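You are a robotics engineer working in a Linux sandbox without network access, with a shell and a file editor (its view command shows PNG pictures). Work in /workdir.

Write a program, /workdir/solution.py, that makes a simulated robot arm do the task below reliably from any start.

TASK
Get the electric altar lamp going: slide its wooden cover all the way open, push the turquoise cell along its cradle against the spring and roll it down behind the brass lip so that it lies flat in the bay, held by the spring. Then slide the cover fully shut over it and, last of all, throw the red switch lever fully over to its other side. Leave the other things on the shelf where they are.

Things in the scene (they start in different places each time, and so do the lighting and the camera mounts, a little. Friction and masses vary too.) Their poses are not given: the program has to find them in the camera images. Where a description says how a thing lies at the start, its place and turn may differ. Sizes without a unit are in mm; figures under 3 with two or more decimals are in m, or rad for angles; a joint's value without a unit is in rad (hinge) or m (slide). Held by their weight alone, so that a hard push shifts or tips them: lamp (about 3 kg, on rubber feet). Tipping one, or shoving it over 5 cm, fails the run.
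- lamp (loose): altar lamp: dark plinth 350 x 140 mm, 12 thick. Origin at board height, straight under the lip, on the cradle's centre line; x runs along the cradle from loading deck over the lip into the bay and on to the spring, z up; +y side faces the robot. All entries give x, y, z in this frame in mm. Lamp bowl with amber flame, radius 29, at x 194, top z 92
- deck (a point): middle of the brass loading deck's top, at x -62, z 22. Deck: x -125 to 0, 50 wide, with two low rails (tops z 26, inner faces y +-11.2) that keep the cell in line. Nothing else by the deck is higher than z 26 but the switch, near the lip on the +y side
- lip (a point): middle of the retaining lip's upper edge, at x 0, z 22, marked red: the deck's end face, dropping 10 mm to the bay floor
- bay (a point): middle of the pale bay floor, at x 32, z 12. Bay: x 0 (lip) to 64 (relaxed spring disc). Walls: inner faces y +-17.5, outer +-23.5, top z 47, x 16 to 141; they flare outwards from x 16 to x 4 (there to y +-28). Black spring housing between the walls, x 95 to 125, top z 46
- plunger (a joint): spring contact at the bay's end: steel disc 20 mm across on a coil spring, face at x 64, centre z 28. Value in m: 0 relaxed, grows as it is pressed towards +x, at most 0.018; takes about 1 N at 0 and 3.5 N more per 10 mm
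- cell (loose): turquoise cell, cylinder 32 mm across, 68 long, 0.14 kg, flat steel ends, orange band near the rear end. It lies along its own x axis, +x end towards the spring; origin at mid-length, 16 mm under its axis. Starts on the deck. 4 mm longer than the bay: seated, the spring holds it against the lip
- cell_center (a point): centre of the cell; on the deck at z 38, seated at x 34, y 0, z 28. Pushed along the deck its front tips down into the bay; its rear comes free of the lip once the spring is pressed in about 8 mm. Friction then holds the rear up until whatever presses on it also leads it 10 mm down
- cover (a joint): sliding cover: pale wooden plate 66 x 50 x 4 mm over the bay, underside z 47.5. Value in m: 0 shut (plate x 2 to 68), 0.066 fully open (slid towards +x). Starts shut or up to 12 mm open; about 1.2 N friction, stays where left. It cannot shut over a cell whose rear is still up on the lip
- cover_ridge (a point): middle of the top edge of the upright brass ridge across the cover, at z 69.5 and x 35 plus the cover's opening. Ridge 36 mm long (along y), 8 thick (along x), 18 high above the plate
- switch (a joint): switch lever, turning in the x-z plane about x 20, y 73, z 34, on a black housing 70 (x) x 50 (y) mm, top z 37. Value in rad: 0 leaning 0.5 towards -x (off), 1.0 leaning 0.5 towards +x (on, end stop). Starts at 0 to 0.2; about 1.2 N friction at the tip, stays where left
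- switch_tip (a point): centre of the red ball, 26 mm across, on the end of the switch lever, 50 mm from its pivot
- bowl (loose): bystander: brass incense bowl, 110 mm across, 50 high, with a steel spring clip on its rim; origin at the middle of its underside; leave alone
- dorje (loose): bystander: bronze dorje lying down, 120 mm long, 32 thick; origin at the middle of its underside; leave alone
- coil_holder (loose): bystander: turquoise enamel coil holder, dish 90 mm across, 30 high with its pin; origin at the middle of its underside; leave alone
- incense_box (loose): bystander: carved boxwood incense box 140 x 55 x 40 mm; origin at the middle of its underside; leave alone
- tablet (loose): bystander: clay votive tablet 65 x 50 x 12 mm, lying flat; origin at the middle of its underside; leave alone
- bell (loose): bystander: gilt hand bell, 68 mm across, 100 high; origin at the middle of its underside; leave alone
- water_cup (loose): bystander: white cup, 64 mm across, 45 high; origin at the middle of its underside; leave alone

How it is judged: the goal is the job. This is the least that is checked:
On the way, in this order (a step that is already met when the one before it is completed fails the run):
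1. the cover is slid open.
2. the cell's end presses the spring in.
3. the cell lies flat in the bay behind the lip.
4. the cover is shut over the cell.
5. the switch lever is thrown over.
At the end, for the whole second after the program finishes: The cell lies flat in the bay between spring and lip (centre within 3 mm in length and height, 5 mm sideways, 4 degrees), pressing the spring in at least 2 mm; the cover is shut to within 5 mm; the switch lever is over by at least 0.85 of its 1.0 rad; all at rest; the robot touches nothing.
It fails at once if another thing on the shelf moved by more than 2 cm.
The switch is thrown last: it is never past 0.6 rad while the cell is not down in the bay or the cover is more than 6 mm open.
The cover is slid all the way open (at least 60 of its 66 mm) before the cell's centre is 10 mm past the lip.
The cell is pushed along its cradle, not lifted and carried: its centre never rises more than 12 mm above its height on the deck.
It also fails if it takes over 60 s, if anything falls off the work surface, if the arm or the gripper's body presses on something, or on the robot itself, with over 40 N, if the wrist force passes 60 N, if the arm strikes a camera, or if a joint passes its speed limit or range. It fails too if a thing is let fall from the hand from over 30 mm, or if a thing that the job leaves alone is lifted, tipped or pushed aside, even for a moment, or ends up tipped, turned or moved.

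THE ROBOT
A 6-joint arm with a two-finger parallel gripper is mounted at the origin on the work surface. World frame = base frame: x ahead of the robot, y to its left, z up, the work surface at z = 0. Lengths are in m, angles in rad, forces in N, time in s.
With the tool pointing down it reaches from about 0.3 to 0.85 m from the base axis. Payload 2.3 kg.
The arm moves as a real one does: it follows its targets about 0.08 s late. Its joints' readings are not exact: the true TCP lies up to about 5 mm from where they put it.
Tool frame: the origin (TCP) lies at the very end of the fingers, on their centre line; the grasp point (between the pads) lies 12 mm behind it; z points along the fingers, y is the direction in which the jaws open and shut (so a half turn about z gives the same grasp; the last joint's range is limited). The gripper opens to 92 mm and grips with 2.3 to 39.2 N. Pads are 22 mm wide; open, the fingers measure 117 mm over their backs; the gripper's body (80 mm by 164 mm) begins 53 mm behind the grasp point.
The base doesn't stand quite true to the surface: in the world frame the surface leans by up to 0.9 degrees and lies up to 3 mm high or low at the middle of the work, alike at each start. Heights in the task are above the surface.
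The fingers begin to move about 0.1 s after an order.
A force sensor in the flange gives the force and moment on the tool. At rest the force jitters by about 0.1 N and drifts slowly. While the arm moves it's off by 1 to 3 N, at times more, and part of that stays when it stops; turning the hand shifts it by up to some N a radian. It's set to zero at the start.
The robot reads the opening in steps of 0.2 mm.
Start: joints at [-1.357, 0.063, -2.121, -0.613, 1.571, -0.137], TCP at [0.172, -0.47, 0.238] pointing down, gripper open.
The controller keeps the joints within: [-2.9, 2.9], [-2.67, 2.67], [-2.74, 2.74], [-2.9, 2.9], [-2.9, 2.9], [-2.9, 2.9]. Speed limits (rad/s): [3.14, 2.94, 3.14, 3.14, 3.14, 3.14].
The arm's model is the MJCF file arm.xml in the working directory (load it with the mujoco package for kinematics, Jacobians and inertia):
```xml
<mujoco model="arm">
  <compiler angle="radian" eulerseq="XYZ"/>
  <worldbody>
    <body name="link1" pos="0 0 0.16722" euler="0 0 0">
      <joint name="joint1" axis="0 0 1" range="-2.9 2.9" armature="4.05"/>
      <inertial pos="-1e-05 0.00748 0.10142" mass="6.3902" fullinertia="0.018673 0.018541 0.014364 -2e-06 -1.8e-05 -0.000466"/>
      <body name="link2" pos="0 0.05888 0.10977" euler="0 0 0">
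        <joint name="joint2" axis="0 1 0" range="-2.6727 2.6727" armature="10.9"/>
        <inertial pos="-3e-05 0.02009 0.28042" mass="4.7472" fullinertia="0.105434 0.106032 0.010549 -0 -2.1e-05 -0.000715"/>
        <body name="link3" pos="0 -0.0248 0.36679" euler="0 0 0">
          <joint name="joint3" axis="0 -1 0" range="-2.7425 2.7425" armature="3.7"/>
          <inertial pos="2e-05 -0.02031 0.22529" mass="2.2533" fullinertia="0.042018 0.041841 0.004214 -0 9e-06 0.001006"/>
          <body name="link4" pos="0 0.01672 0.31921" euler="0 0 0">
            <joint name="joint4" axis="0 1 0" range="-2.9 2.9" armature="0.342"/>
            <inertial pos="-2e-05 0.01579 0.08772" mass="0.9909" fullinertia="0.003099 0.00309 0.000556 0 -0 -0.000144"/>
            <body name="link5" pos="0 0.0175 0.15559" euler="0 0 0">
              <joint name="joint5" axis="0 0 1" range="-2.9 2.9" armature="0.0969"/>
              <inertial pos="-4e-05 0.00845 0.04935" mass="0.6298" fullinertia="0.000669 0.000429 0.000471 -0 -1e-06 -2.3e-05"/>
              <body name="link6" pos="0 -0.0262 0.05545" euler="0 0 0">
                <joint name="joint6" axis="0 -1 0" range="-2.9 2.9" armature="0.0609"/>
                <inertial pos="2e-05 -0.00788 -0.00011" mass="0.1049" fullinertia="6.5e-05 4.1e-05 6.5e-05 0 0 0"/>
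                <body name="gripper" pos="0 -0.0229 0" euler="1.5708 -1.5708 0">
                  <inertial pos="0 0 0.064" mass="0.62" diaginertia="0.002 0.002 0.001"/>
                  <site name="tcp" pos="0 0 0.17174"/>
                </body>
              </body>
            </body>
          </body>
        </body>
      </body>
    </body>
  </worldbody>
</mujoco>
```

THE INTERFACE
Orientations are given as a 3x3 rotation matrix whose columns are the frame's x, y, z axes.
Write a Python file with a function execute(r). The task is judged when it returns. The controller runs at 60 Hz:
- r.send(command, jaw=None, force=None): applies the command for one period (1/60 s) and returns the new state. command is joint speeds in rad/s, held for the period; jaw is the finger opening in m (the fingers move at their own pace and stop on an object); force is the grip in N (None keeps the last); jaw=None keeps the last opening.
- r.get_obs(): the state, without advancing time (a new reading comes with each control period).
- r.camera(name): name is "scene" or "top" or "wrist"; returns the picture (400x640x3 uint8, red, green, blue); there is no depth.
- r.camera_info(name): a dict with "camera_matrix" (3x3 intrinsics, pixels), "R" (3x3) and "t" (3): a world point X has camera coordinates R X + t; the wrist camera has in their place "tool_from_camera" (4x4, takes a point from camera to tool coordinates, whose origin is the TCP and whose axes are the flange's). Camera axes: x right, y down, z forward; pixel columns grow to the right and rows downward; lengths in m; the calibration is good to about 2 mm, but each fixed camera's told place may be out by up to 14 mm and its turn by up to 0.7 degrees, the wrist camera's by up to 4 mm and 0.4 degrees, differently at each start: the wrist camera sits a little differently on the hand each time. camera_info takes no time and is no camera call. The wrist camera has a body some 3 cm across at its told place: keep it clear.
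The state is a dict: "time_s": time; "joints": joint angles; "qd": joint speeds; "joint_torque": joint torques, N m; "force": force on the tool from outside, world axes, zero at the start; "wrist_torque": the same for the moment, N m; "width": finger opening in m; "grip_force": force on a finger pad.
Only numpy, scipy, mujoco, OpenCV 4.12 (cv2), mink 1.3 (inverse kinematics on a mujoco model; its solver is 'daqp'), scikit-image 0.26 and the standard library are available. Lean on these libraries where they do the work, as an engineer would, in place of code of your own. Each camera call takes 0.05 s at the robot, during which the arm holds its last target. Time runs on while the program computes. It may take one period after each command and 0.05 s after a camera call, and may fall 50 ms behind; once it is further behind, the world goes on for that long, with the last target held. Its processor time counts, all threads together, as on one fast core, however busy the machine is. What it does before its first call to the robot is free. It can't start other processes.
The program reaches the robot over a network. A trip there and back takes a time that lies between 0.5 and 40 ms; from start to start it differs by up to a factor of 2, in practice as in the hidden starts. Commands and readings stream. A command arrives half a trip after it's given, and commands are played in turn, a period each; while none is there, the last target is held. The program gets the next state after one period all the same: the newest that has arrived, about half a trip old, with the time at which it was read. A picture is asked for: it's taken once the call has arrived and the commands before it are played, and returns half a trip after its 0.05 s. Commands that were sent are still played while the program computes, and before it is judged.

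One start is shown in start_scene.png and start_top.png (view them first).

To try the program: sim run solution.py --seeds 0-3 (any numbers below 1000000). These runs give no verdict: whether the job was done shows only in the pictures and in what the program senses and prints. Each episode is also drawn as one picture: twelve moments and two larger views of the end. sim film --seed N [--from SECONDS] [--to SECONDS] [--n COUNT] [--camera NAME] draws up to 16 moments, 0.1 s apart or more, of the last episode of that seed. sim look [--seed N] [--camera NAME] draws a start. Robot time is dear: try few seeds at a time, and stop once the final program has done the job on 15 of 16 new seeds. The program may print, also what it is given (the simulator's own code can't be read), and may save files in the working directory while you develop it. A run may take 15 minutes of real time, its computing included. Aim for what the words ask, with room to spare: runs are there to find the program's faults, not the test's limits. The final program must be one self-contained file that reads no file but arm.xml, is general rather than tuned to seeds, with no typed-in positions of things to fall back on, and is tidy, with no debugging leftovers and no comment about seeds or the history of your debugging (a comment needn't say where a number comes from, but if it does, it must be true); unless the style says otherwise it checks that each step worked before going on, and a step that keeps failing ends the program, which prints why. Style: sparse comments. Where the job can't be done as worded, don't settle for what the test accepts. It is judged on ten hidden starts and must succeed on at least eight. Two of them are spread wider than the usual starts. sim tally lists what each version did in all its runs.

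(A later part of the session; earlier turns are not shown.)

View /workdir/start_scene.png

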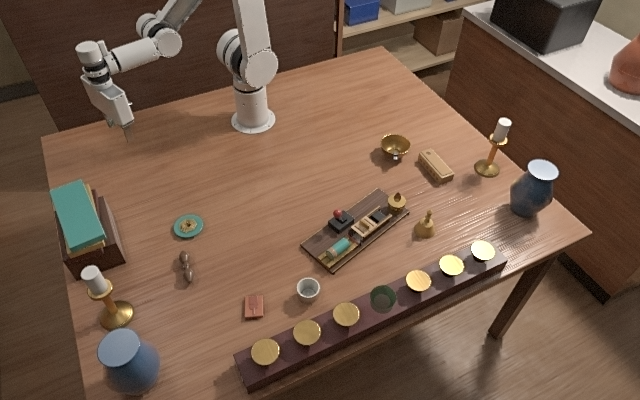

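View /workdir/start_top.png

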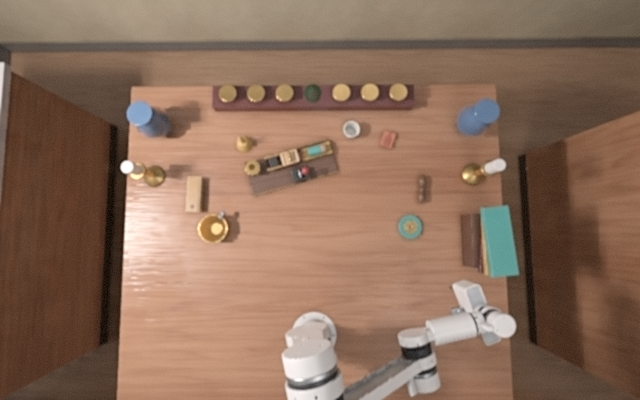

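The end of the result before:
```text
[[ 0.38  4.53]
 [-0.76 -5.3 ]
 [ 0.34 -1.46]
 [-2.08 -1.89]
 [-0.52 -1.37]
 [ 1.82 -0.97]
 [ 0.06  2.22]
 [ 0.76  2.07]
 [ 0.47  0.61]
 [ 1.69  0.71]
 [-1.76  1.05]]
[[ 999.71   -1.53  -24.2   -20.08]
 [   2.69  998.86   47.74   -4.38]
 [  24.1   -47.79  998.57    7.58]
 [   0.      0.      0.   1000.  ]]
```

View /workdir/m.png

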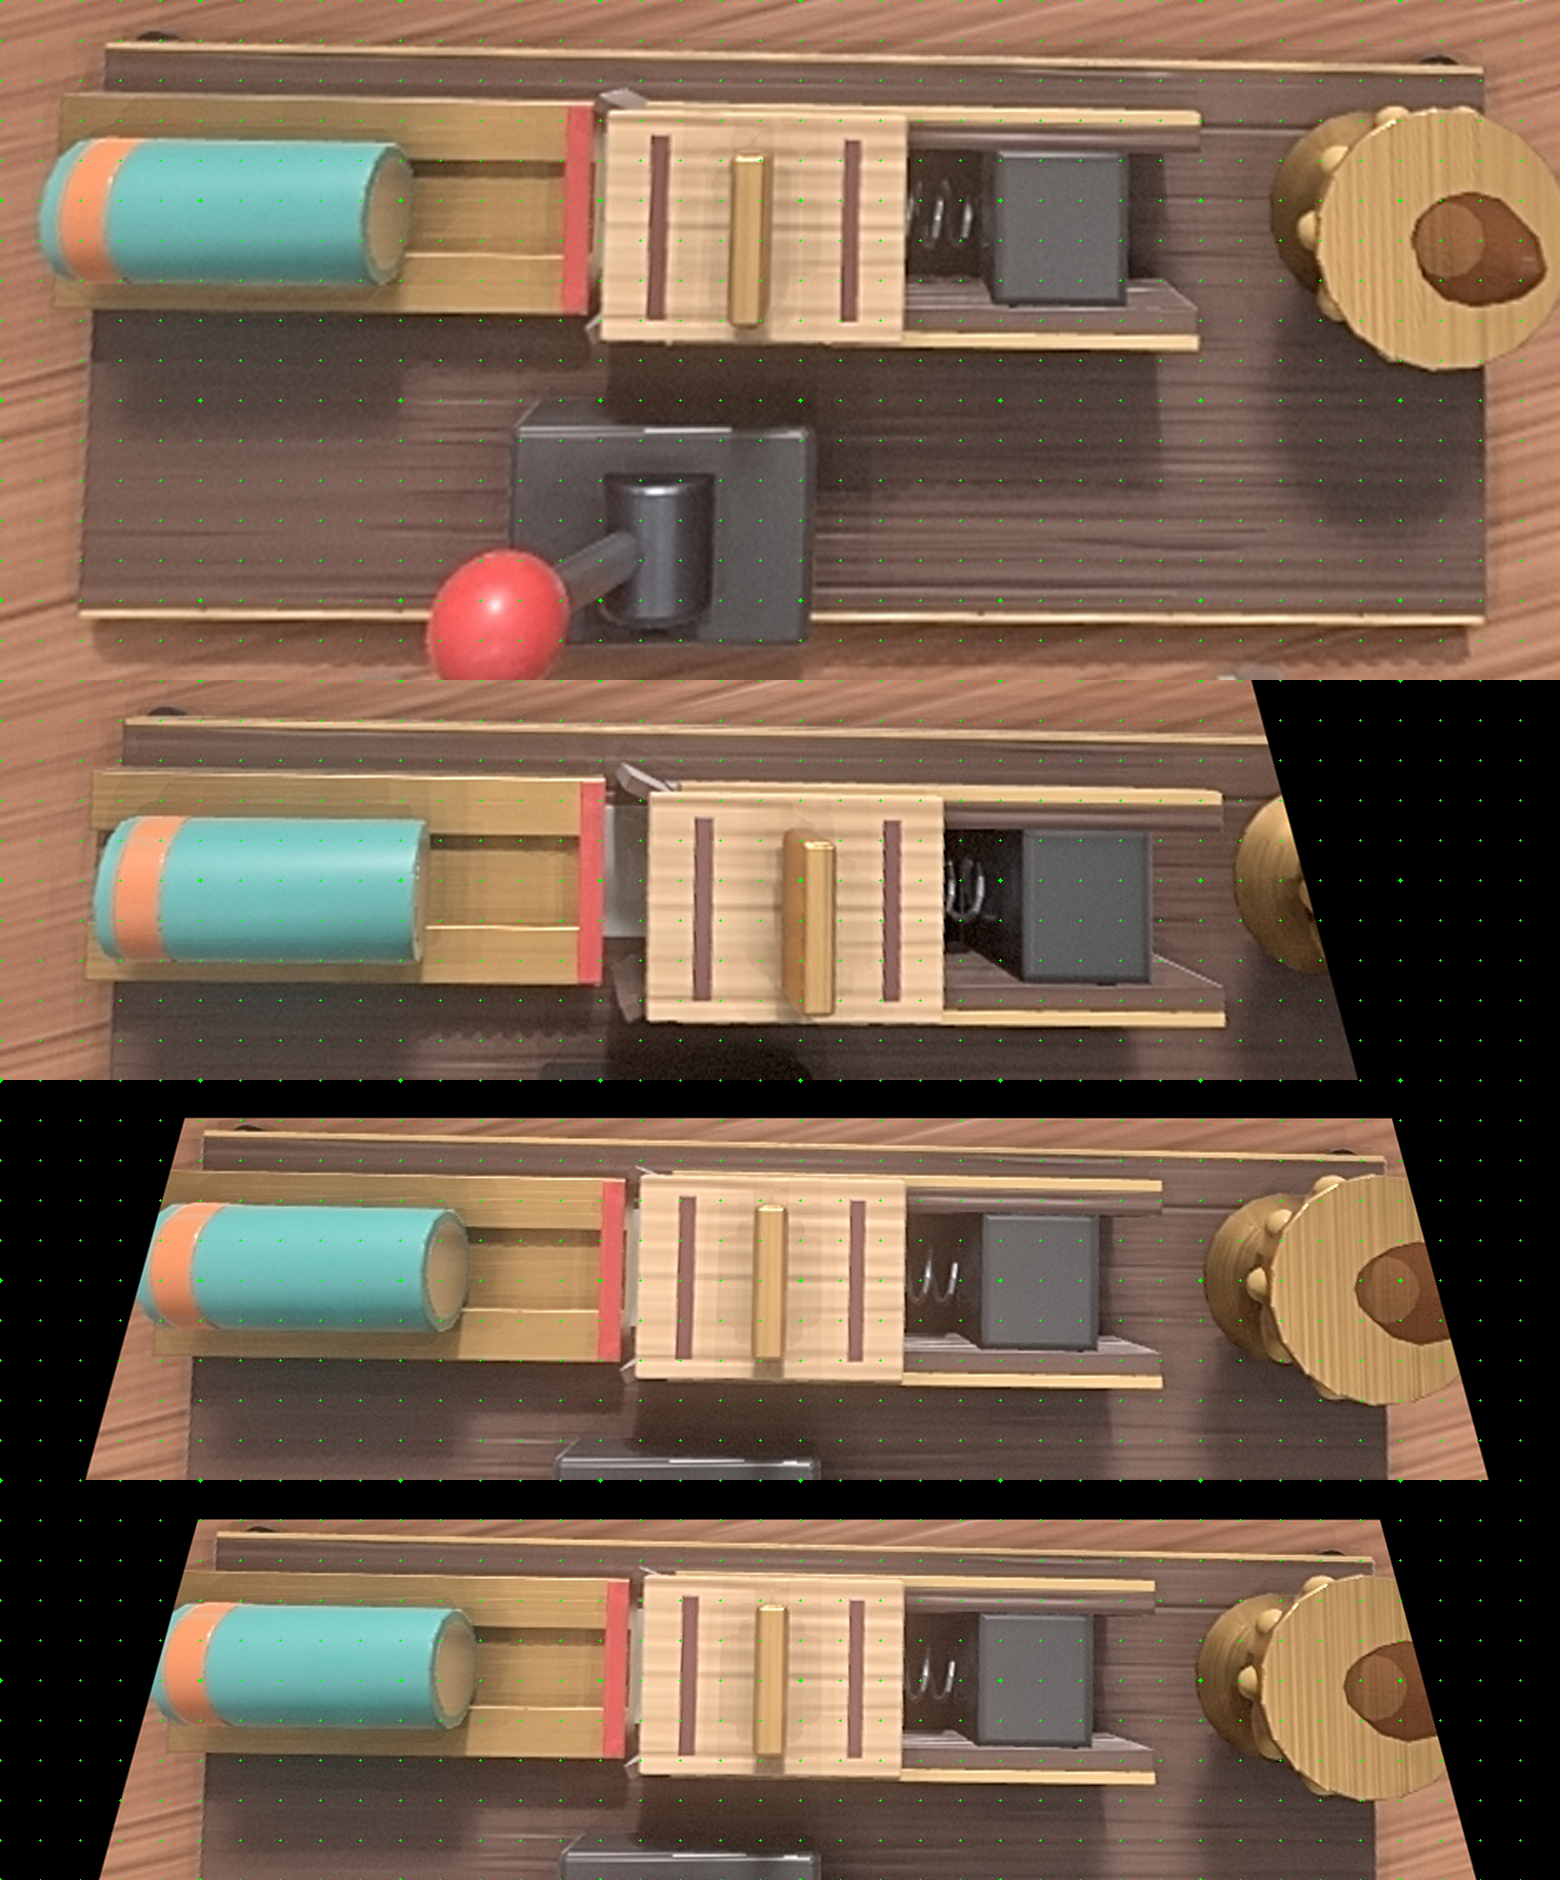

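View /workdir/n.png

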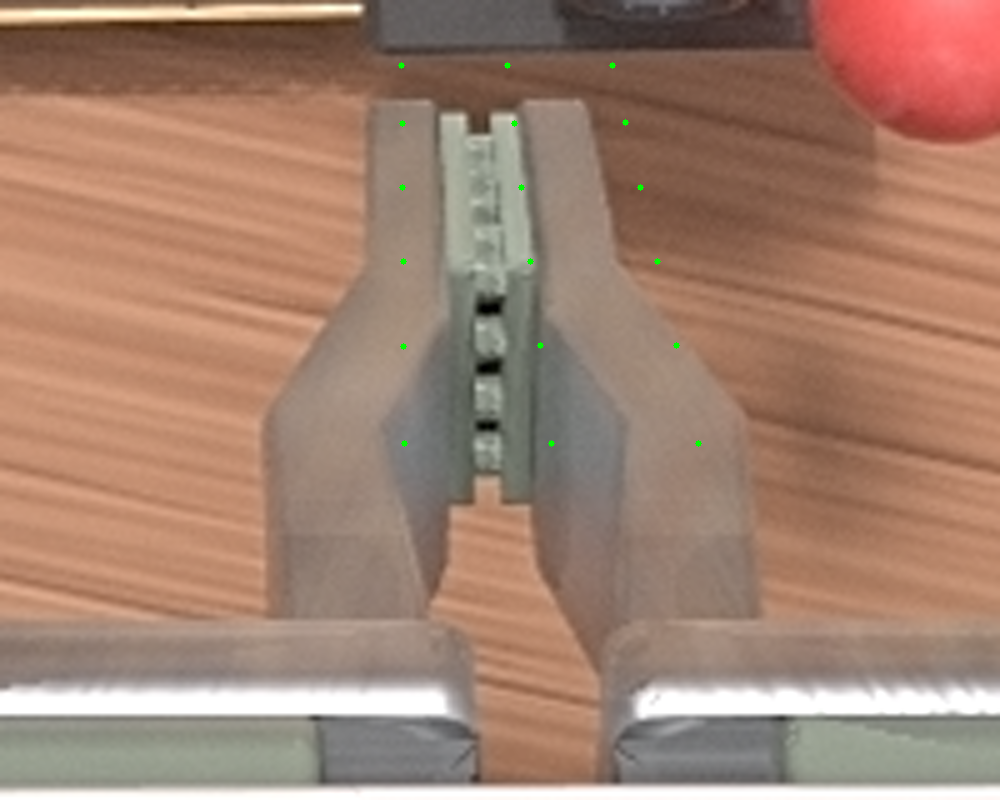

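```bash
cd /workdir; cat > solution.py <<'E'
"""Load the altar lamp's cell, shut its cover and switch it on.

Everything is pushed with the backs of the shut fingers. Points in the lamp's
frame are in mm; 4x4 transforms are in m.
"""
import cv2
import mink
import mujoco
import numpy as np
from scipy.ndimage import gaussian_filter1d
from scipy.optimize import least_squares
from scipy.spatial.transform import Rotation

cv2.setNumThreads(1)

DT = 1 / 60
MM = 1e-3
X, Y, Z = np.eye(3)

# Tool axes in the lamp's frame: jaws along the cradle, so the hand clears the switch.
HAND_DOWN = np.column_stack([-Y, -X, -Z])
FINGER = 8.5  # from the TCP to the back of a shut finger
MAX_JOINT_SPEED = 2.0
TRAVEL_Z = 110
LOOKOUT = (10, 50, 150)

COVER_TOP, COVER_TRAVEL = 51.5, 66
RIDGE_X, RIDGE_HALF = 35, 4
CELL_LENGTH, CELL_RADIUS = 68, 16
DECK_Z, BAY_Z = 22, 12
PIVOT, LEVER, BALL_RADIUS = np.array([20, 73, 34]), 50, 13

# The lamp seen from above, lowest part first: x range, y range, height, colour.
SKETCH = [
    ((-125, 225), (-38, 102), 12, (105, 78, 70)),
    ((-125, 0), (-25, 25), 24, (170, 135, 75)),
    ((-5, 0), (-25, 25), 22, (190, 70, 70)),
    ((-15, 55), (48, 98), 37, (65, 60, 58)),
    ((16, 141), (-26, 26), 47, (200, 165, 105)),
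    ((16, 141), (-23, 23), 47, (75, 62, 58)),
    ((-90, -45), (-15, 15), 45, (95, 175, 155)),
    ((8, 74), (-25, 25), 51, (220, 185, 145)),
    ((168, 220), (-26, 26), 55, (190, 150, 85)),
    ((-11, 11), (62, 84), 80, (215, 75, 75)),
]

# Outlines fitted in the wrist pictures: start, end, pieces, direction across,
# width, channel. Width 0 is an edge where the channel falls along that direction.
OUTLINES = [
    ((-120, -37, 12.5), (220, -37, 12.5), 12, Y, 2, "bright"),
    ((-120, 101, 12.5), (-50, 101, 12.5), 3, Y, 2, "bright"),
    ((80, 101, 12.5), (220, 101, 12.5), 6, Y, 2, "bright"),
    ((90, -24.5, 47), (138, -24.5, 47), 3, Y, 3, "bright"),
    ((90, 24.5, 47), (138, 24.5, 47), 3, Y, 3, "bright"),
    ((141, -25, 47), (141, -24, 47), 1, X, 0, "bright"),
    ((141, 24, 47), (141, 25, 47), 1, X, 0, "bright"),
    ((-2.5, -20, 22), (-2.5, 20, 22), 6, X, 5, "red"),
    ((225, 55, 12), (225, 95, 12), 2, -X, 0, "warm"),
    ((-125, 45, 12), (-125, 95, 12), 2, X, 0, "warm"),
]


class Failure(Exception):
    pass


def pose(R, p):
    T = np.eye(4)
    T[:3, :3], T[:3, 3] = R, p
    return T


def shift(p=(0, 0, 0), turn=(0, 0, 0)):
    return pose(Rotation.from_rotvec(turn).as_matrix(), np.asarray(p) * MM)


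def project(K, T, points):
    p = (np.asarray(points) * MM @ T[:3, :3].T + T[:3, 3]) @ K.T
    return p[..., :2] / p[..., 2:]


def eased(seconds):
    s = np.linspace(0, 1, round(seconds / DT) + 1)[1:]
    return s**3 * (10 - 15 * s + 6 * s**2)


class View:
    """A picture and the world pose of the camera that took it."""

    def __init__(self, image, K, camera):
        self.image, self.K, self.camera = image, np.asarray(K), camera

    def pixels(self, frame, points):
        return project(self.K, np.linalg.inv(self.camera) @ frame, points)

    def colours(self, frame, grid):
        """Colours at a 2-D grid of points; NaN outside the picture."""
        uv = self.pixels(frame, grid).astype(np.float32)
        return cv2.remap(self.image.astype(np.float32), uv, None, cv2.INTER_LINEAR,
                         borderValue=(np.nan,) * 3)

    def channel(self, name, frame, grid):
        r, g, b = np.moveaxis(np.log(self.colours(frame, grid) + 12), -1, 0)
        return {"bright": (r + g) / 2, "red": r - g, "warm": r - b,
                "turquoise": np.minimum(g, b) - r}[name]


def match_sketch(view, guess, turns, reach, step):
    """Best place for SKETCH within reach of the guess; returns (score, pose)."""
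    def plan_grid(x0, x1, y0, y1):
        x, y = np.meshgrid(np.arange(x0, x1, step), np.arange(y0, y1, step))
        return np.dstack([x, y, np.full(x.shape, DECK_Z)])

    def features(image):
        return cv2.cvtColor(image, cv2.COLOR_RGB2LAB) * np.float32([1, 3, 2])

    eye = (np.linalg.inv(guess) @ view.camera)[:3, 3] / MM
    patch = plan_grid(-140, 245, -52, 120)
    sketch = np.full(patch.shape, (175, 125, 100), np.uint8)
    for (x0, x1), (y0, y1), z, colour in SKETCH:
        x, y, _ = np.moveaxis(eye + (patch - eye) * (eye[2] - z) / (eye[2] - DECK_Z), -1, 0)
        sketch[(x0 <= x) & (x < x1) & (y0 <= y) & (y < y1)] = colour
    sketch = features(cv2.GaussianBlur(sketch, (3, 3), 0))

    area = plan_grid(-140 - reach, 245 + reach, -52 - reach, 120 + reach)
    best = (-1, guess)
    for turn in turns:
        frame = guess @ shift(turn=turn * Z)
        corner = np.linalg.inv(view.camera) @ frame @ shift(area[0, 0])
        H = view.K @ corner[:3, [0, 1, 3]] @ np.diag([step * MM, step * MM, 1])
        plan = cv2.warpPerspective(view.image, H, area.shape[1::-1], borderMode=cv2.BORDER_REPLICATE,
                                   flags=cv2.INTER_LINEAR | cv2.WARP_INVERSE_MAP)
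        _, score, _, (col, row) = cv2.minMaxLoc(
            cv2.matchTemplate(features(plan), sketch, cv2.TM_CCOEFF_NORMED))
        if score > best[0]:
            best = (score, frame @ shift(area[row, col] - patch[0, 0]))
    return best


def line_response(view, lamp, points, across, offsets, width, channel):
    """Strength of a stripe (dark if width < 0) or an edge at each offset of the points."""
    step = offsets[1] - offsets[0]
    profile = view.channel(channel, lamp, points + offsets[:, None, None] * across).mean(axis=1)
    slope = np.nan_to_num(gaussian_filter1d(profile, 0.6 / step, order=1)) / step
    rise = np.interp(offsets - width / 2, offsets, slope).clip(0)
    fall = np.interp(offsets + width / 2, offsets, -slope).clip(0)
    return np.sqrt(rise * fall) if width else fall


def find_outlines(view, lamp, reach):
    """For each piece of OUTLINES seen: its model point, its pixel, its normal in the picture."""
    offsets = np.arange(-reach - 4, reach + 4, 0.2)
    found = []
    for start, end, pieces, across, width, channel in OUTLINES:
        for points in np.split(np.linspace(start, end, 9 * pieces), pieces):
            response = line_response(view, lamp, points, across, offsets, width, channel)
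            response[np.abs(offsets) > reach] = 0
            if response.max() > 0.03:
                uv = view.pixels(lamp, points + offsets[response.argmax()] * across)
                du, dv = (uv[-1] - uv[0]) / np.linalg.norm(uv[-1] - uv[0])
                found.append((points[4], uv[4], (-dv, du)))
    if len(found) < 15:
        raise Failure("too little of the lamp shows in the wrist camera")
    return [np.array(column) for column in zip(*found)]


def fit_lamp(views, lamp):
    """Fit the lamp's pose and the camera mount's error; also returns the share of inliers."""
    def unpack(p):
        return lamp @ shift(p[:3], p[3:6]), shift(p[6:9], p[9:])

    def misses(p, found):
        frame, mount = unpack(p)
        return np.concatenate([
            np.sum((project(v.K, np.linalg.inv(v.camera @ mount) @ frame, points) - uv) * normals, axis=1)
            for v, (points, uv, normals) in zip(views, found)])

    spread = np.array([50, 50, 20, 0.02, 0.02, 0.2, 3, 3, 3, 0.006, 0.006, 0.006])
    p = np.zeros(12)
    for reach in (8, 4, 2):
        frame, mount = unpack(p)
        found = [find_outlines(View(v.image, v.K, v.camera @ mount), frame, reach) for v in views]
        p = least_squares(lambda q: np.append(misses(q, found), 0.5 * q / spread), p, x_scale=spread,
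                          loss="soft_l1", f_scale=0.5, ftol=1e-4, max_nfev=25).x
    return *unpack(p), np.mean(np.abs(misses(p, found)) < 1.5)


def cover_opening(view, lamp):
    """Opening in mm, from the two dark stripes on the cover."""
    offsets = np.arange(-10, COVER_TRAVEL + 10, 0.2)
    stripes = [line_response(view, lamp, np.linspace((x, -15, COVER_TOP), (x, 15, COVER_TOP), 15),
                             X, offsets, -3.6, "bright") for x in (RIDGE_X - 21, RIDGE_X + 21)]
    response = np.sqrt(stripes[0] * stripes[1])
    if response.max() < 0.08:
        raise Failure("the cover is not to be seen")
    return offsets[response.argmax()]


def cell_rear(view, lamp, floor):
    """x of the rear end of the cell, taken to lie on a floor of the given height."""
    xs = np.arange(-145, 90, 0.5)
    top = np.linspace((0, -3, floor + 2 * CELL_RADIUS), (0, 3, floor + 2 * CELL_RADIUS), 5)
    seen = xs[view.channel("turquoise", lamp, top + xs[:, None, None] * X).mean(axis=1) > 0.05]
    if len(seen) < 40:
        raise Failure("the cell is not in its cradle")
    print("cell", seen[0], seen[-1], len(seen))
    return min(seen[0], seen[-1] - CELL_LENGTH)


def ball_centre(angle):
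    return PIVOT + LEVER * (np.sin(angle - 0.5) * X + np.cos(angle - 0.5) * Z)


def switch_angle(view, lamp):
    """Lever angle, from the middle of the stretch of its arc that the red ball hides."""
    angles = np.arange(-0.5, 1.5, 0.005)
    arc = ball_centre(angles[:, None, None]) + np.linspace(-6 * Y, 6 * Y, 5)
    seen = angles[view.channel("red", lamp, arc).max(axis=1) > 0.6]
    if len(seen) < 50:
        raise Failure("the switch's ball is not to be seen")
    print("ball", seen[0], seen[-1], len(seen))
    return np.median(seen)


class Arm:
    """Moves the fingertips in the lamp's frame."""

    def __init__(self, r):
        self.config = mink.Configuration(mujoco.MjModel.from_xml_path("arm.xml"))
        self.task = mink.FrameTask("tcp", "site", position_cost=1.0, orientation_cost=0.3)
        self.r = r
        self.obs = r.get_obs()
        self.q = np.array(self.obs["joints"])
        self.frame = np.eye(4)
        self.forces = []
        self.zero = np.zeros(3)

    def fk(self, q):
        self.config.update(np.asarray(q))
        return self.config.get_transform_frame_to_world("tcp", "site").as_matrix()

    def ik(self, point, turn=0.0, iterations=2):
        goal = self.frame @ shift(point, turn * Z) @ pose(HAND_DOWN, 0)
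        self.task.set_target(mink.SE3.from_matrix(goal))
        self.config.update(self.q)
        for _ in range(iterations):
            v = mink.solve_ik(self.config, [self.task], 1.0, "daqp", damping=1e-6)
            self.config.integrate_inplace(v, 0.2 / max(0.2, np.abs(v).max()))
        if np.linalg.norm(self.task.compute_error(self.config)) > 0.003:
            raise Failure("the lamp is out of reach")
        return self.config.q

    def tip(self):
        return (np.linalg.inv(self.frame) @ self.fk(self.obs["joints"]))[:3, 3] / MM

    def target(self):
        return (np.linalg.inv(self.frame) @ self.fk(self.q))[:3, 3] / MM

    def force(self):
        return (np.mean(self.forces[-3:], axis=0) - self.zero) @ self.frame[:3, :3]

    def step(self, q):
        speed = np.clip((q - self.q) / DT, -MAX_JOINT_SPEED, MAX_JOINT_SPEED)
        self.obs = self.r.send(speed, jaw=0.0, force=30.0)
        self.q = self.q + speed * DT
        self.forces.append(self.obs["force"])

    def wait(self, seconds):
        for _ in range(round(seconds / DT)):
            self.step(self.q)

    def tare(self):
        self.wait(0.3)
        self.zero = np.mean(self.forces[-6:], axis=0)

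    def swing(self, point, turn=0.0):
        start, end = self.q, self.ik(point, turn, iterations=30)
        for s in eased(0.5 + np.abs(end - start).max() / 1.1):
            self.step(start + s * (end - start))

    def move(self, point, speed=170, limit=np.inf):
        """Straight move; stops and returns False if the force passes the limit."""
        start = self.target()
        way = np.asarray(point) - start
        for s in eased(0.3 + np.linalg.norm(way) / speed):
            self.step(self.ik(start + s * way))
            if np.linalg.norm(self.force()) > limit:
                return False
        return True

    def feel(self, direction, distance, force, speed=5):
        """Creep on until resisted with this force; returns where, or None."""
        start = self.target()
        for s in np.arange(0, distance, speed * DT):
            self.step(self.ik(start + s * direction))
            if -self.force() @ direction > force:
                return self.tip()
        return None

    def lower_to(self, point):
        """Come down on a point from above."""
        self.move((*point[:2], max(point[2] + 30, 80)))
        self.tare()
        if not self.move(point, speed=60, limit=8):
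            self.back_off(0 * X)
            raise Failure("the fingers met something on the way down")
        self.tare()

    def back_off(self, way):
        self.move(self.target() + way, speed=40)
        self.move((*self.target()[:2], TRAVEL_Z))


class Job:
    def __init__(self, r):
        self.r = r
        self.arm = Arm(r)
        wrist = r.camera_info("wrist")
        self.K, self.mount = wrist["camera_matrix"], np.asarray(wrist["tool_from_camera"])
        self.lamp = self.view = None

    def snap(self):
        self.arm.wait(0.3)
        self.view = View(self.r.camera("wrist"), self.K, self.arm.fk(self.arm.obs["joints"]) @ self.mount)
        return self.view

    def look(self):
        self.arm.move(LOOKOUT)
        return self.snap()

    def locate(self):
        info = self.r.camera_info("top")
        top = View(self.r.camera("top"), info["camera_matrix"], np.linalg.inv(pose(info["R"], info["t"])))
        mid_reach = shift((575, 0, 0), np.pi / 2 * Z)
        score, lamp = match_sketch(top, mid_reach, np.radians(np.arange(-75, 76, 3)), 360, 4)
        if score < 0.45:
            raise Failure("the lamp is not to be seen from the top camera")
        self.arm.frame = lamp
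        self.arm.swing(LOOKOUT + 30 * Z)
        score2, lamp = match_sketch(self.snap(), lamp, np.radians(np.arange(-6, 7)), 50, 2)
        self.arm.frame = lamp

        # Views with the hand turned both ways show where the camera really sits on it.
        views = [self.view]
        lens = HAND_DOWN @ self.mount[:3, 3] / MM
        for turn in (-0.5, 0.5, 0.0):
            self.arm.swing(LOOKOUT + lens - Rotation.from_rotvec(turn * Z).apply(lens), turn)
            views.append(self.snap())
        self.lamp, error, inliers = fit_lamp(views, lamp)
        print("locate", score, score2, inliers, self.lamp[:3, 3], error[:3, 3] / MM)
        if inliers < 0.7:
            raise Failure("the lamp's outlines do not fit the wrist pictures")
        self.mount = self.mount @ error
        self.view.camera = self.view.camera @ error
        self.arm.frame = self.lamp

    def correct(self, direction, error):
        print("correct", direction, error)
        self.arm.frame = self.arm.frame @ shift(error * direction)

    def gauge_height(self):
        x = cover_opening(self.view, self.lamp) + RIDGE_X - RIDGE_HALF - FINGER - 8
        self.arm.lower_to((x, 0, COVER_TOP + 8))
        touch = self.arm.feel(-Z, 16, 2.5)
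        if touch is None:
            raise Failure("the fingers did not find the cover's top")
        self.correct(Z, touch[2] - COVER_TOP)
        self.arm.move((x, 0, COVER_TOP + 5))

    def slide_cover(self, sign, goal):
        """Push the ridge to an end stop; returns how far beyond its expected place the stop was felt."""
        arm, z = self.arm, COVER_TOP + 5
        contact = RIDGE_X - sign * (RIDGE_HALF + FINGER)
        start = np.array([contact + cover_opening(self.view, self.lamp) - sign * 8, 0, z])
        if np.linalg.norm(arm.target() - start) > 1:
            arm.lower_to(start)
        arm.move((contact + goal - sign * 6, 0, z), speed=45, limit=8)
        stop = arm.feel(sign * X, 12, 5)
        arm.back_off(-sign * 5 * X)
        return None if stop is None else stop[0] - contact - goal

    def open_cover(self):
        error = self.slide_cover(1, COVER_TRAVEL)
        opening = cover_opening(self.look(), self.lamp)
        print(f"cover opened to {opening:.1f} mm")
        if error is None or opening < COVER_TRAVEL - 2.5:
            return False
        self.correct(X, error)
        return True

    def seat_cell(self):
        arm = self.arm
        arm.lower_to((min(cell_rear(self.view, self.lamp, DECK_Z), -5) - FINGER - 8, 0, 45))
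        arm.move((-12 - FINGER, 0, 43), speed=45, limit=8)
        # Press the spring until the rear is clear of the lip, then lead the rear down.
        if arm.move((7 - FINGER, 0, 43), speed=20, limit=12):
            arm.move((7 - FINGER, 0, 29.5), speed=15, limit=14)
        arm.move(arm.target() - 14 * X, speed=20)
        arm.move((*arm.target()[:2], 62))

        # Pressing on the rear sends it home and measures its height.
        arm.move((14, 0, 62))
        arm.move((14, 0, 56))
        arm.tare()
        touch = arm.feel(-Z, 16, 5, speed=7)
        arm.back_off(3 * Z)
        rear = cell_rear(self.look(), self.lamp, BAY_Z)
        gap = np.inf if touch is None else touch[2] - BAY_Z - 2 * CELL_RADIUS
        print(f"cell's rear {rear:.1f} mm past the lip, {gap:.1f} mm above the floor")
        return abs(rear) < 3 and abs(gap) < 2

    def shut_cover(self):
        print("shut err", self.slide_cover(-1, 0))
        opening = cover_opening(self.look(), self.lamp)
        print(f"cover shut to {opening:.1f} mm")
        return opening < 2

    def throw_switch(self):
        arm, y, z = self.arm, PIVOT[1], 72
        start, end = (ball_centre(a)[0] - BALL_RADIUS - FINGER for a in (switch_angle(self.view, self.lamp), 1))
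        arm.move((start - 10, y, TRAVEL_Z + 10))
        arm.lower_to((start - 10, y, z))
        arm.move((end - 5, y, z), speed=35, limit=8)
        print("switch stop", arm.feel(X, 10, 5), end)
        arm.back_off(-8 * X)
        angle = switch_angle(self.look(), self.lamp)
        print(f"switch thrown to {angle:.2f} rad")
        return angle > 0.92


def execute(r):
    job = Job(r)
    try:
        job.locate()
        job.gauge_height()
        for step, complaint in ((job.open_cover, "the cover does not open fully"),
                                (job.seat_cell, "the cell does not go down behind the lip"),
                                (job.shut_cover, "the cover does not shut"),
                                (job.throw_switch, "the switch does not go over")):
            if not any(step() for _ in range(3)):
                raise Failure(complaint)
    except Failure as failure:
        print("Gave up:", failure)
    else:
        print("The lamp is on.")
E
cat > off.py <<'E'
import pickle,glob,time,numpy as np,cv2
import solution as S
from solution import *
np.set_printoptions(precision=2,suppress=True,linewidth=200)
allr={}
ims=[]
for f in sorted(glob.glob('data/c_*.pkl')):
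    d=pickle.load(open(f,'rb'));K=d['wi']['camera_matrix'];M=d['wi']['tool_from_camera']
    t=time.process_time()
    top=View(d['top'],d['ti']['camera_matrix'],np.linalg.inv(pose(d['ti']['R'],d['ti']['t'])))
    s,L0=match_sketch(top,shift((575,0,0),np.pi/2*Z),np.radians(np.arange(-75,76,3)),360,4)
    t1=time.process_time()
    V=[View(v['im'],K,v['T']@M) for v in d['views']]
    s2,L1=match_sketch(V[0],L0,np.radians(np.arange(-6,7)),50,2)
    t2=time.process_time()
    V=[V[i] for i in (0,1,2,4,5)]
    L,E,inl=fit_lamp(V,L1)
    t3=time.process_time()
    print(f,s,s2,inl,t1-t,t2-t1,t3-t2)
    for A in (L0,L1):
        D=np.linalg.inv(A)@L;print(D[:3,3]/MM,np.degrees(Rotation.from_matrix(D[:3,:3]).as_rotvec()))
    print('mount',E[:3,3]/MM,np.degrees(Rotation.from_matrix(E[:3,:3]).as_rotvec()))
    for v in V:
        v.camera=v.camera@E
        P,uv,n=find_outlines(v,L,3)
        for p,u,nn in zip(P,uv,n):
            ax=X if abs(nn[0])>.7 else Y
            allr.setdefault(tuple(p.round(1).tolist()),[]).append((u-v.pixels(L,p))@nn/((v.pixels(L,p+ax)-v.pixels(L,p))@nn))
        try: print(cover_opening(v,L),cell_rear(v,L,22),switch_angle(v,L))
        except Failure as e: print(e)
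for k,v in allr.items(): print(k,len(v),round(np.median(v),2),round(np.std(v),2))
E
python off.py
```

```text
data/c_5235.pkl 0.751217246055603 0.6915212273597717 0.8895027624309392 0.38016828599999997 0.04727971799999997 0.13682577299999998
[10.62 -0.55  8.31] [-0.2   0.18 -0.38]
[-3.38 -0.55  8.31] [-0.2   0.18 -0.38]
mount [ 0.01 -0.1   0.15] [-0.02  0.12 -0.17]
cell -117.5 -49.0 114
ball -0.32999999999999985 0.3150000000000007 130
9.79999999999993 -117.5 -0.007499999999999563
cell -117.5 -48.5 116
ball -0.3699999999999999 0.32500000000000073 140
9.59999999999993 -117.5 -0.022499999999999576
cell -117.5 -50.0 113
ball -0.23999999999999977 0.3100000000000007 106
9.399999999999931 -118.0 0.022500000000000464
cell -117.0 -48.5 114
ball -0.06499999999999961 0.23500000000000065 58
9.79999999999993 -117.0 0.07750000000000051
cell -117.5 -49.0 115
ball -0.32499999999999984 0.3050000000000007 127
9.399999999999931 -117.5 -0.009999999999999565
data/c_5637.pkl 0.7914536595344543 0.6978097558021545 0.8776595744680851 0.2660679719999999 0.04544585800000012 0.13738278300000006
[-10.58  13.43   6.74] [-0.29  0.35  0.97]
[ 1.42 -2.57  6.74] [-0.29  0.35  0.97]
mount [0.   0.01 0.09] [-0.13  0.22 -0.52]
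cell -98.5 -30.5 114
ball -0.19499999999999973 0.4150000000000008 123
3.9999999999999503 -98.5 0.11000000000000054
cell -98.0 -30.5 114
ball -0.21999999999999975 0.4300000000000008 131
4.399999999999949 -98.5 0.10500000000000054
cell -98.5 -31.5 113
ball -0.11999999999999966 0.3850000000000008 102
3.9999999999999503 -99.5 0.13250000000000056
cell -98.5 -30.5 115
the switch's ball is not to be seen
cell -98.5 -30.0 116
ball -0.17999999999999972 0.32500000000000073 102
4.1999999999999496 -98.5 0.07250000000000051
data/c_6133.pkl 0.7507311105728149 0.7429010272026062 0.8941798941798942 0.280357768 0.045602607000000184 0.13444251200000013
[-23.9   -5.4    8.11] [-0.13  0.33  0.36]
[2.01 1.01 8.11] [-0.13  0.33 -0.64]
mount [ 0.05  0.06 -0.16] [-0.08  0.24 -0.18]
cell -109.0 -41.5 113
ball -0.44999999999999996 0.32000000000000073 155
7.399999999999938 -109.5 -0.06499999999999961
cell -94.5 -41.0 108
the switch's ball is not to be seen
cell -109.0 -42.0 113
ball -0.2949999999999998 0.2900000000000007 116
7.199999999999939 -110.0 -0.007499999999999563
cell -108.5 -41.0 114
ball -0.3899999999999999 0.32000000000000073 130
7.5999999999999375 -109.0 -0.06749999999999962
cell -95.0 -41.0 109
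ball -0.45999999999999996 0.3150000000000007 156
7.399999999999938 -109.0 -0.07249999999999962
(-107.3, -37.0, 12.5) 14 -0.2 0.1
(-78.7, -37.0, 12.5) 15 0.0 0.09
(-50.1, -37.0, 12.5) 15 0.0 0.07
(-21.5, -37.0, 12.5) 15 0.0 0.1
(7.1, -37.0, 12.5) 15 0.0 0.09
(35.7, -37.0, 12.5) 15 0.0 0.1
(64.3, -37.0, 12.5) 15 0.2 0.09
(92.9, -37.0, 12.5) 15 0.2 0.11
(121.5, -37.0, 12.5) 15 0.2 0.1
(150.1, -37.0, 12.5) 14 0.2 0.11
(178.7, -37.0, 12.5) 12 0.4 0.15
(207.3, -37.0, 12.5) 10 0.4 0.17
(-109.2, 101.0, 12.5) 15 0.0 0.1
(-85.0, 101.0, 12.5) 15 0.0 0.09
(-60.8, 101.0, 12.5) 14 0.2 0.12
(90.6, 101.0, 12.5) 15 0.0 0.09
(114.3, 101.0, 12.5) 15 0.0 0.22
(138.1, 101.0, 12.5) 14 -0.0 0.1
(161.9, 101.0, 12.5) 15 -0.2 0.12
(185.7, 101.0, 12.5) 14 -0.0 0.14
(209.4, 101.0, 12.5) 12 -0.0 0.15
(97.4, -24.5, 47.0) 15 -1.0 0.21
(114.0, -24.5, 47.0) 15 -1.0 0.25
(130.6, -24.5, 47.0) 14 -1.0 0.22
(97.4, 24.5, 47.0) 15 0.2 0.1
(114.0, 24.5, 47.0) 15 0.2 0.1
(130.6, 24.5, 47.0) 14 0.2 0.13
(141.0, -24.5, 47.0) 14 0.8 0.35
(141.0, 24.5, 47.0) 14 0.8 0.28
(-2.5, -17.0, 22.0) 15 -0.6 0.4
(-2.5, -10.2, 22.0) 15 -0.2 0.53
(-2.5, -3.4, 22.0) 15 -0.2 0.6
(-2.5, 3.4, 22.0) 15 -0.4 0.63
(-2.5, 10.2, 22.0) 15 -0.6 0.49
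(-2.5, 17.0, 22.0) 15 -0.6 0.35
(225.0, 64.4, 12.0) 11 -0.2 0.75
(225.0, 85.6, 12.0) 12 -0.1 0.36
(-125.0, 56.8, 12.0) 15 1.0 0.56
(-125.0, 83.2, 12.0) 15 0.8 1.1
```

```bash
cd /workdir; cat > ba.py <<'E'
import pickle,glob,numpy as np
from solution import *
np.set_printoptions(precision=2,suppress=True,linewidth=200)
sets=[]
for f in sorted(glob.glob('data/c_*.pkl')):
    d=pickle.load(open(f,'rb'));K=d['wi']['camera_matrix'];M=d['wi']['tool_from_camera']
    V=[View(v['im'],K,v['T']@M) for v in d['views']]
    s2,L1=match_sketch(V[0],d['L'],np.radians(np.arange(-6,7)),50,2)
    V=[V[i] for i in (0,1,2,4,5)]
    L,E,inl=fit_lamp(V,L1)
    for v in V: v.camera=v.camera@E
    sets.append((L,V,[find_outlines(v,L,3) for v in V]))
def mod(P,m):
    Q=P.copy()
    Q[P[:,1]==-37]+=[0,m[0],m[2]];Q[P[:,1]==101]+=[0,m[1],m[2]]
    w=P[:,2]==47;Q[w,1]+=np.sign(P[w,1])*m[3];Q[w,2]+=m[4]
    Q[P[:,0]==-2.5]+=[m[5],0,m[6]]
    Q[P[:,0]==225,0]+=m[7];Q[P[:,0]==-125,0]+=m[8]
    return Q
def res(p):
    o=[p[:9]*.2]
    for i,(L,V,F) in enumerate(sets):
        q=p[9+13*i:22+13*i]
        o.append(.5*q/np.array([50,50,20,.02,.02,.2,3,3,3,.006,.006,.006,.02]))
        for v,(P,uv,n) in zip(V,F):
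            K=v.K.copy();K[[0,1],[0,1]]*=1+q[12]
            o.append(((project(K,np.linalg.inv(v.camera@shift(q[6:9],q[9:12]))@L@shift(q[:3],q[3:6]),mod(P,p))-uv)*n).sum(1))
    return np.concatenate(o)
s=least_squares(res,np.zeros(48),loss='soft_l1',f_scale=.3,x_scale='jac')
print(s.x[:9],np.std(s.fun));print(s.x[9:].reshape(3,13)*[1,1,1,57,57,57,1,1,1,57,57,57,100])
E
python ba.py
```

```text
[ 0.35  0.29 -0.95  0.65 -1.4  -1.22  2.31 -1.18  0.78] 0.4081874845437054
[[ 0.56 -0.58  0.9   0.06  0.37  0.12 -0.01 -0.08  0.09  0.04  0.11  0.01 -0.04]
 [ 1.66 -0.16  0.32  0.1   0.17  0.04  0.02  0.01  0.09  0.02 -0.1   0.05  0.11]
 [ 1.28 -0.02 -0.66  0.07  0.21  0.08  0.03  0.12 -0.27  0.06 -0.06  0.    0.64]]
```

```bash
cd /workdir; python - <<'E'
s=open('solution.py').read()
a=s.index('    ((-120, -37, 12.5)');b=s.index(']\n\n\nclass Failure')
s=s[:a]+'''    ((-120, -36.8, 12), (220, -36.8, 12), 12, Y, 2, "bright"),
    ((-120, 101.2, 12), (-50, 101.2, 12), 3, Y, 2, "bright"),
    ((80, 101.2, 12), (220, 101.2, 12), 6, Y, 2, "bright"),
    ((90, -25, 46), (138, -25, 46), 3, Y, 3, "bright"),
    ((90, 25, 46), (138, 25, 46), 3, Y, 3, "bright"),
    ((141, -25.5, 46), (141, -24.5, 46), 1, X, 0, "bright"),
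    ((141, 24.5, 46), (141, 25.5, 46), 1, X, 0, "bright"),
    ((-3, -20, 24.5), (-3, 20, 24.5), 6, X, 5, "red"),
    ((224.5, 55, 12), (224.5, 95, 12), 2, -X, 0, "warm"),
    ((-124.5, 45, 12), (-124.5, 95, 12), 2, X, 0, "warm"),
'''+s[b:]
a=s.index('    """Lever angle');b=s.index('\n\nclass Arm')
s=s[:a]+'''    """The lever angle at which the ball's outline holds the most red."""
    angles = np.arange(-0.3, 1.3, 0.01)
    centres = ball_centre(angles[:, None])
    rays = centres - view.eye(lamp)
    u = np.cross(rays, Y)
    v = np.cross(rays, u)
    axes = np.stack([u, v], axis=1)
    axes /= np.linalg.norm(axes, axis=2, keepdims=True)
    disc = np.mgrid[-BALL_RADIUS:BALL_RADIUS + 1, -BALL_RADIUS:BALL_RADIUS + 1].reshape(2, -1).T
    disc = disc[np.linalg.norm(disc, axis=1) <= BALL_RADIUS]
    share = np.mean(view.channel("red", lamp, centres[:, None] + disc @ axes) > 0.55, axis=1)
    if share.max() < 0.5:
        raise Failure("the switch's ball is not to be seen")
    print("ball", share.max())
    return angles[share > share.max() - 0.1].mean()
'''+s[b:]
s=s.replace('''    def pixels(self''','''    def eye(self, frame):
        return (np.linalg.inv(frame) @ self.camera)[:3, 3] / MM

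    def pixels(self''').replace("eye = (np.linalg.inv(guess) @ view.camera)[:3, 3] / MM","eye = view.eye(guess)")
open('solution.py','w').write(s)
E
python off.py | grep -v '^cell' | head -42
cat > tail.py <<'E'

import pickle
_log=[];_views=[]
_step=Arm.step
def _s(self,q):
    _step(self,q)
    _log.append([self.obs['time_s'],*self.target(),*self.tip(),*self.force(),self.obs['width']])
Arm.step=_s
_snap=Job.snap
_job=[]
def _n(self):
    v=_snap(self);_views.append((v.image,v.K,v.camera.copy()));_job.append(self);return v
Job.snap=_n
_ex=execute
def execute(r):
    try: _ex(r)
    finally:
        n="data/r_%d.pkl"%(abs(r.camera_info('top')['t'][1])*1e6)
        print(n)
        pickle.dump(dict(log=np.array(_log),views=_views,lamp=_job[0].lamp if _job else None),open(n,'wb'))
E
cat > plot.py <<'E'
import sys,pickle,numpy as np,cv2
d=pickle.load(open(sys.argv[1],'rb'));L=d['log']
t0,t1,k=float(sys.argv[2]),float(sys.argv[3]),int(sys.argv[4])
np.set_printoptions(precision=1,suppress=True,linewidth=200,threshold=100000)
L[:,-1]*=1000
print(L[(L[:,0]>t0)&(L[:,0]<t1)][::k])
im=[v[0][...,::-1] for v in d['views']]
if len(im)%2: im.append(im[0]*0)
cv2.imwrite('m.png',np.vstack([np.hstack(im[i:i+2]) for i in range(0,len(im),2)]))
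E
cat solution.py tail.py > dev.py; sim run dev.py --seeds 1
```

```text
data/c_5235.pkl 0.751217246055603 0.6915212273597717 0.994475138121547 0.42452089400000004 0.05449412100000006 0.15190790799999987
[11.07 -0.73  8.59] [-0.1   0.32 -0.32]
[-2.93 -0.73  8.59] [-0.1   0.32 -0.32]
mount [-0.01 -0.14  0.2 ] [-0.02  0.14 -0.18]
ball 0.8960302457466919
8.999999999999932 -117.5 0.0250000000000003
ball 0.9035916824196597
8.999999999999932 -117.5 0.0250000000000003
ball 0.8827977315689981
8.599999999999934 -118.5 0.015000000000000291
the switch's ball is not to be seen
ball 0.7618147448015122
8.799999999999933 -118.0 2.7755575615628914e-16
data/c_5637.pkl 0.7914536595344543 0.6978097558021545 1.0 0.3184065429999998 0.05179327000000011 0.15642475099999986
[-9.84 13.21  6.96] [-0.3   0.45  0.96]
[ 2.16 -2.79  6.96] [-0.3   0.45  0.96]
mount [0.01 0.02 0.2 ] [-0.1   0.21 -0.46]
ball 0.8695652173913043
3.3999999999999524 -99.0 0.13500000000000037
ball 0.8676748582230623
3.5999999999999517 -99.0 0.13500000000000037
ball 0.8487712665406427
2.999999999999954 -100.5 0.12000000000000036
the switch's ball is not to be seen
ball 0.7013232514177694
3.3999999999999524 -99.0 0.08000000000000033
data/c_6133.pkl 0.7507311105728149 0.7429010272026062 0.9840425531914894 0.30206374599999997 0.0531318409999999 0.15576041000000007
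[-22.58  -5.45   8.4 ] [0.02 0.39 0.41]
[3.33 0.94 8.4 ] [ 0.02  0.39 -0.59]
mount [ 0.06  0.07 -0.22] [-0.1  0.1 -0.2]
ball 0.9243856332703214
6.79999999999994 -110.0 2.7755575615628914e-16
the switch's ball is not to be seen
ball 0.9319470699432892
6.399999999999942 -111.0 2.7755575615628914e-16
ball 0.5179584120982986
6.79999999999994 -110.0 -0.049999999999999774
ball 0.9111531190926276
6.599999999999941 -110.0 -0.004999999999999727
(-107.3, -36.8, 12.0) 14 0.0 0.11
(-78.7, -36.8, 12.0) 15 0.0 0.0
(-50.1, -36.8, 12.0) 15 0.0 0.07
seed 1: ran (50.87 s, 0.49 s of it while the program computed)
  peaks (forces smoothed over 0.04 s; joint_speed as a share of its limit): {'wrist_N': 13.67, 'joint_speed': 0.45}
  printed:
    locate 0.7507311105728149 0.7400345802307129 0.9424460431654677 [ 0.62461374 -0.06175734  0.0072606 ] [ 2.88456466 -2.52021205 -0.4454548 ]
    correct [0. 0. 1.] -1.6334793027069878
    cover opened to 65.8 mm
    correct [1. 0. 0.] -0.19398959115613934
    cell -110.0 -42.5 114
    cell 1.0 67.5 112
    cell's rear -0.5 mm past the lip, -0.3 mm above the floor
    shut err 1.0707509538746152
    cover shut to -0.0 mm
    ball 0.6691871455576559
    switch stop [-23.3399038   72.2336734   73.72862845] 22.471276930210152
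    ball 0.5500945179584121
    switch thrown to 0.07 rad
    ball 0.5500945179584121
    switch stop [-18.54843595  72.05245636  73.77833795] 22.471276930210152
    Gave up: the switch's ball is not to be seen
    data/r_550470.pkl
seed 1 drawn, picture: /workdir/pics/film_5_1.png
1 run
```

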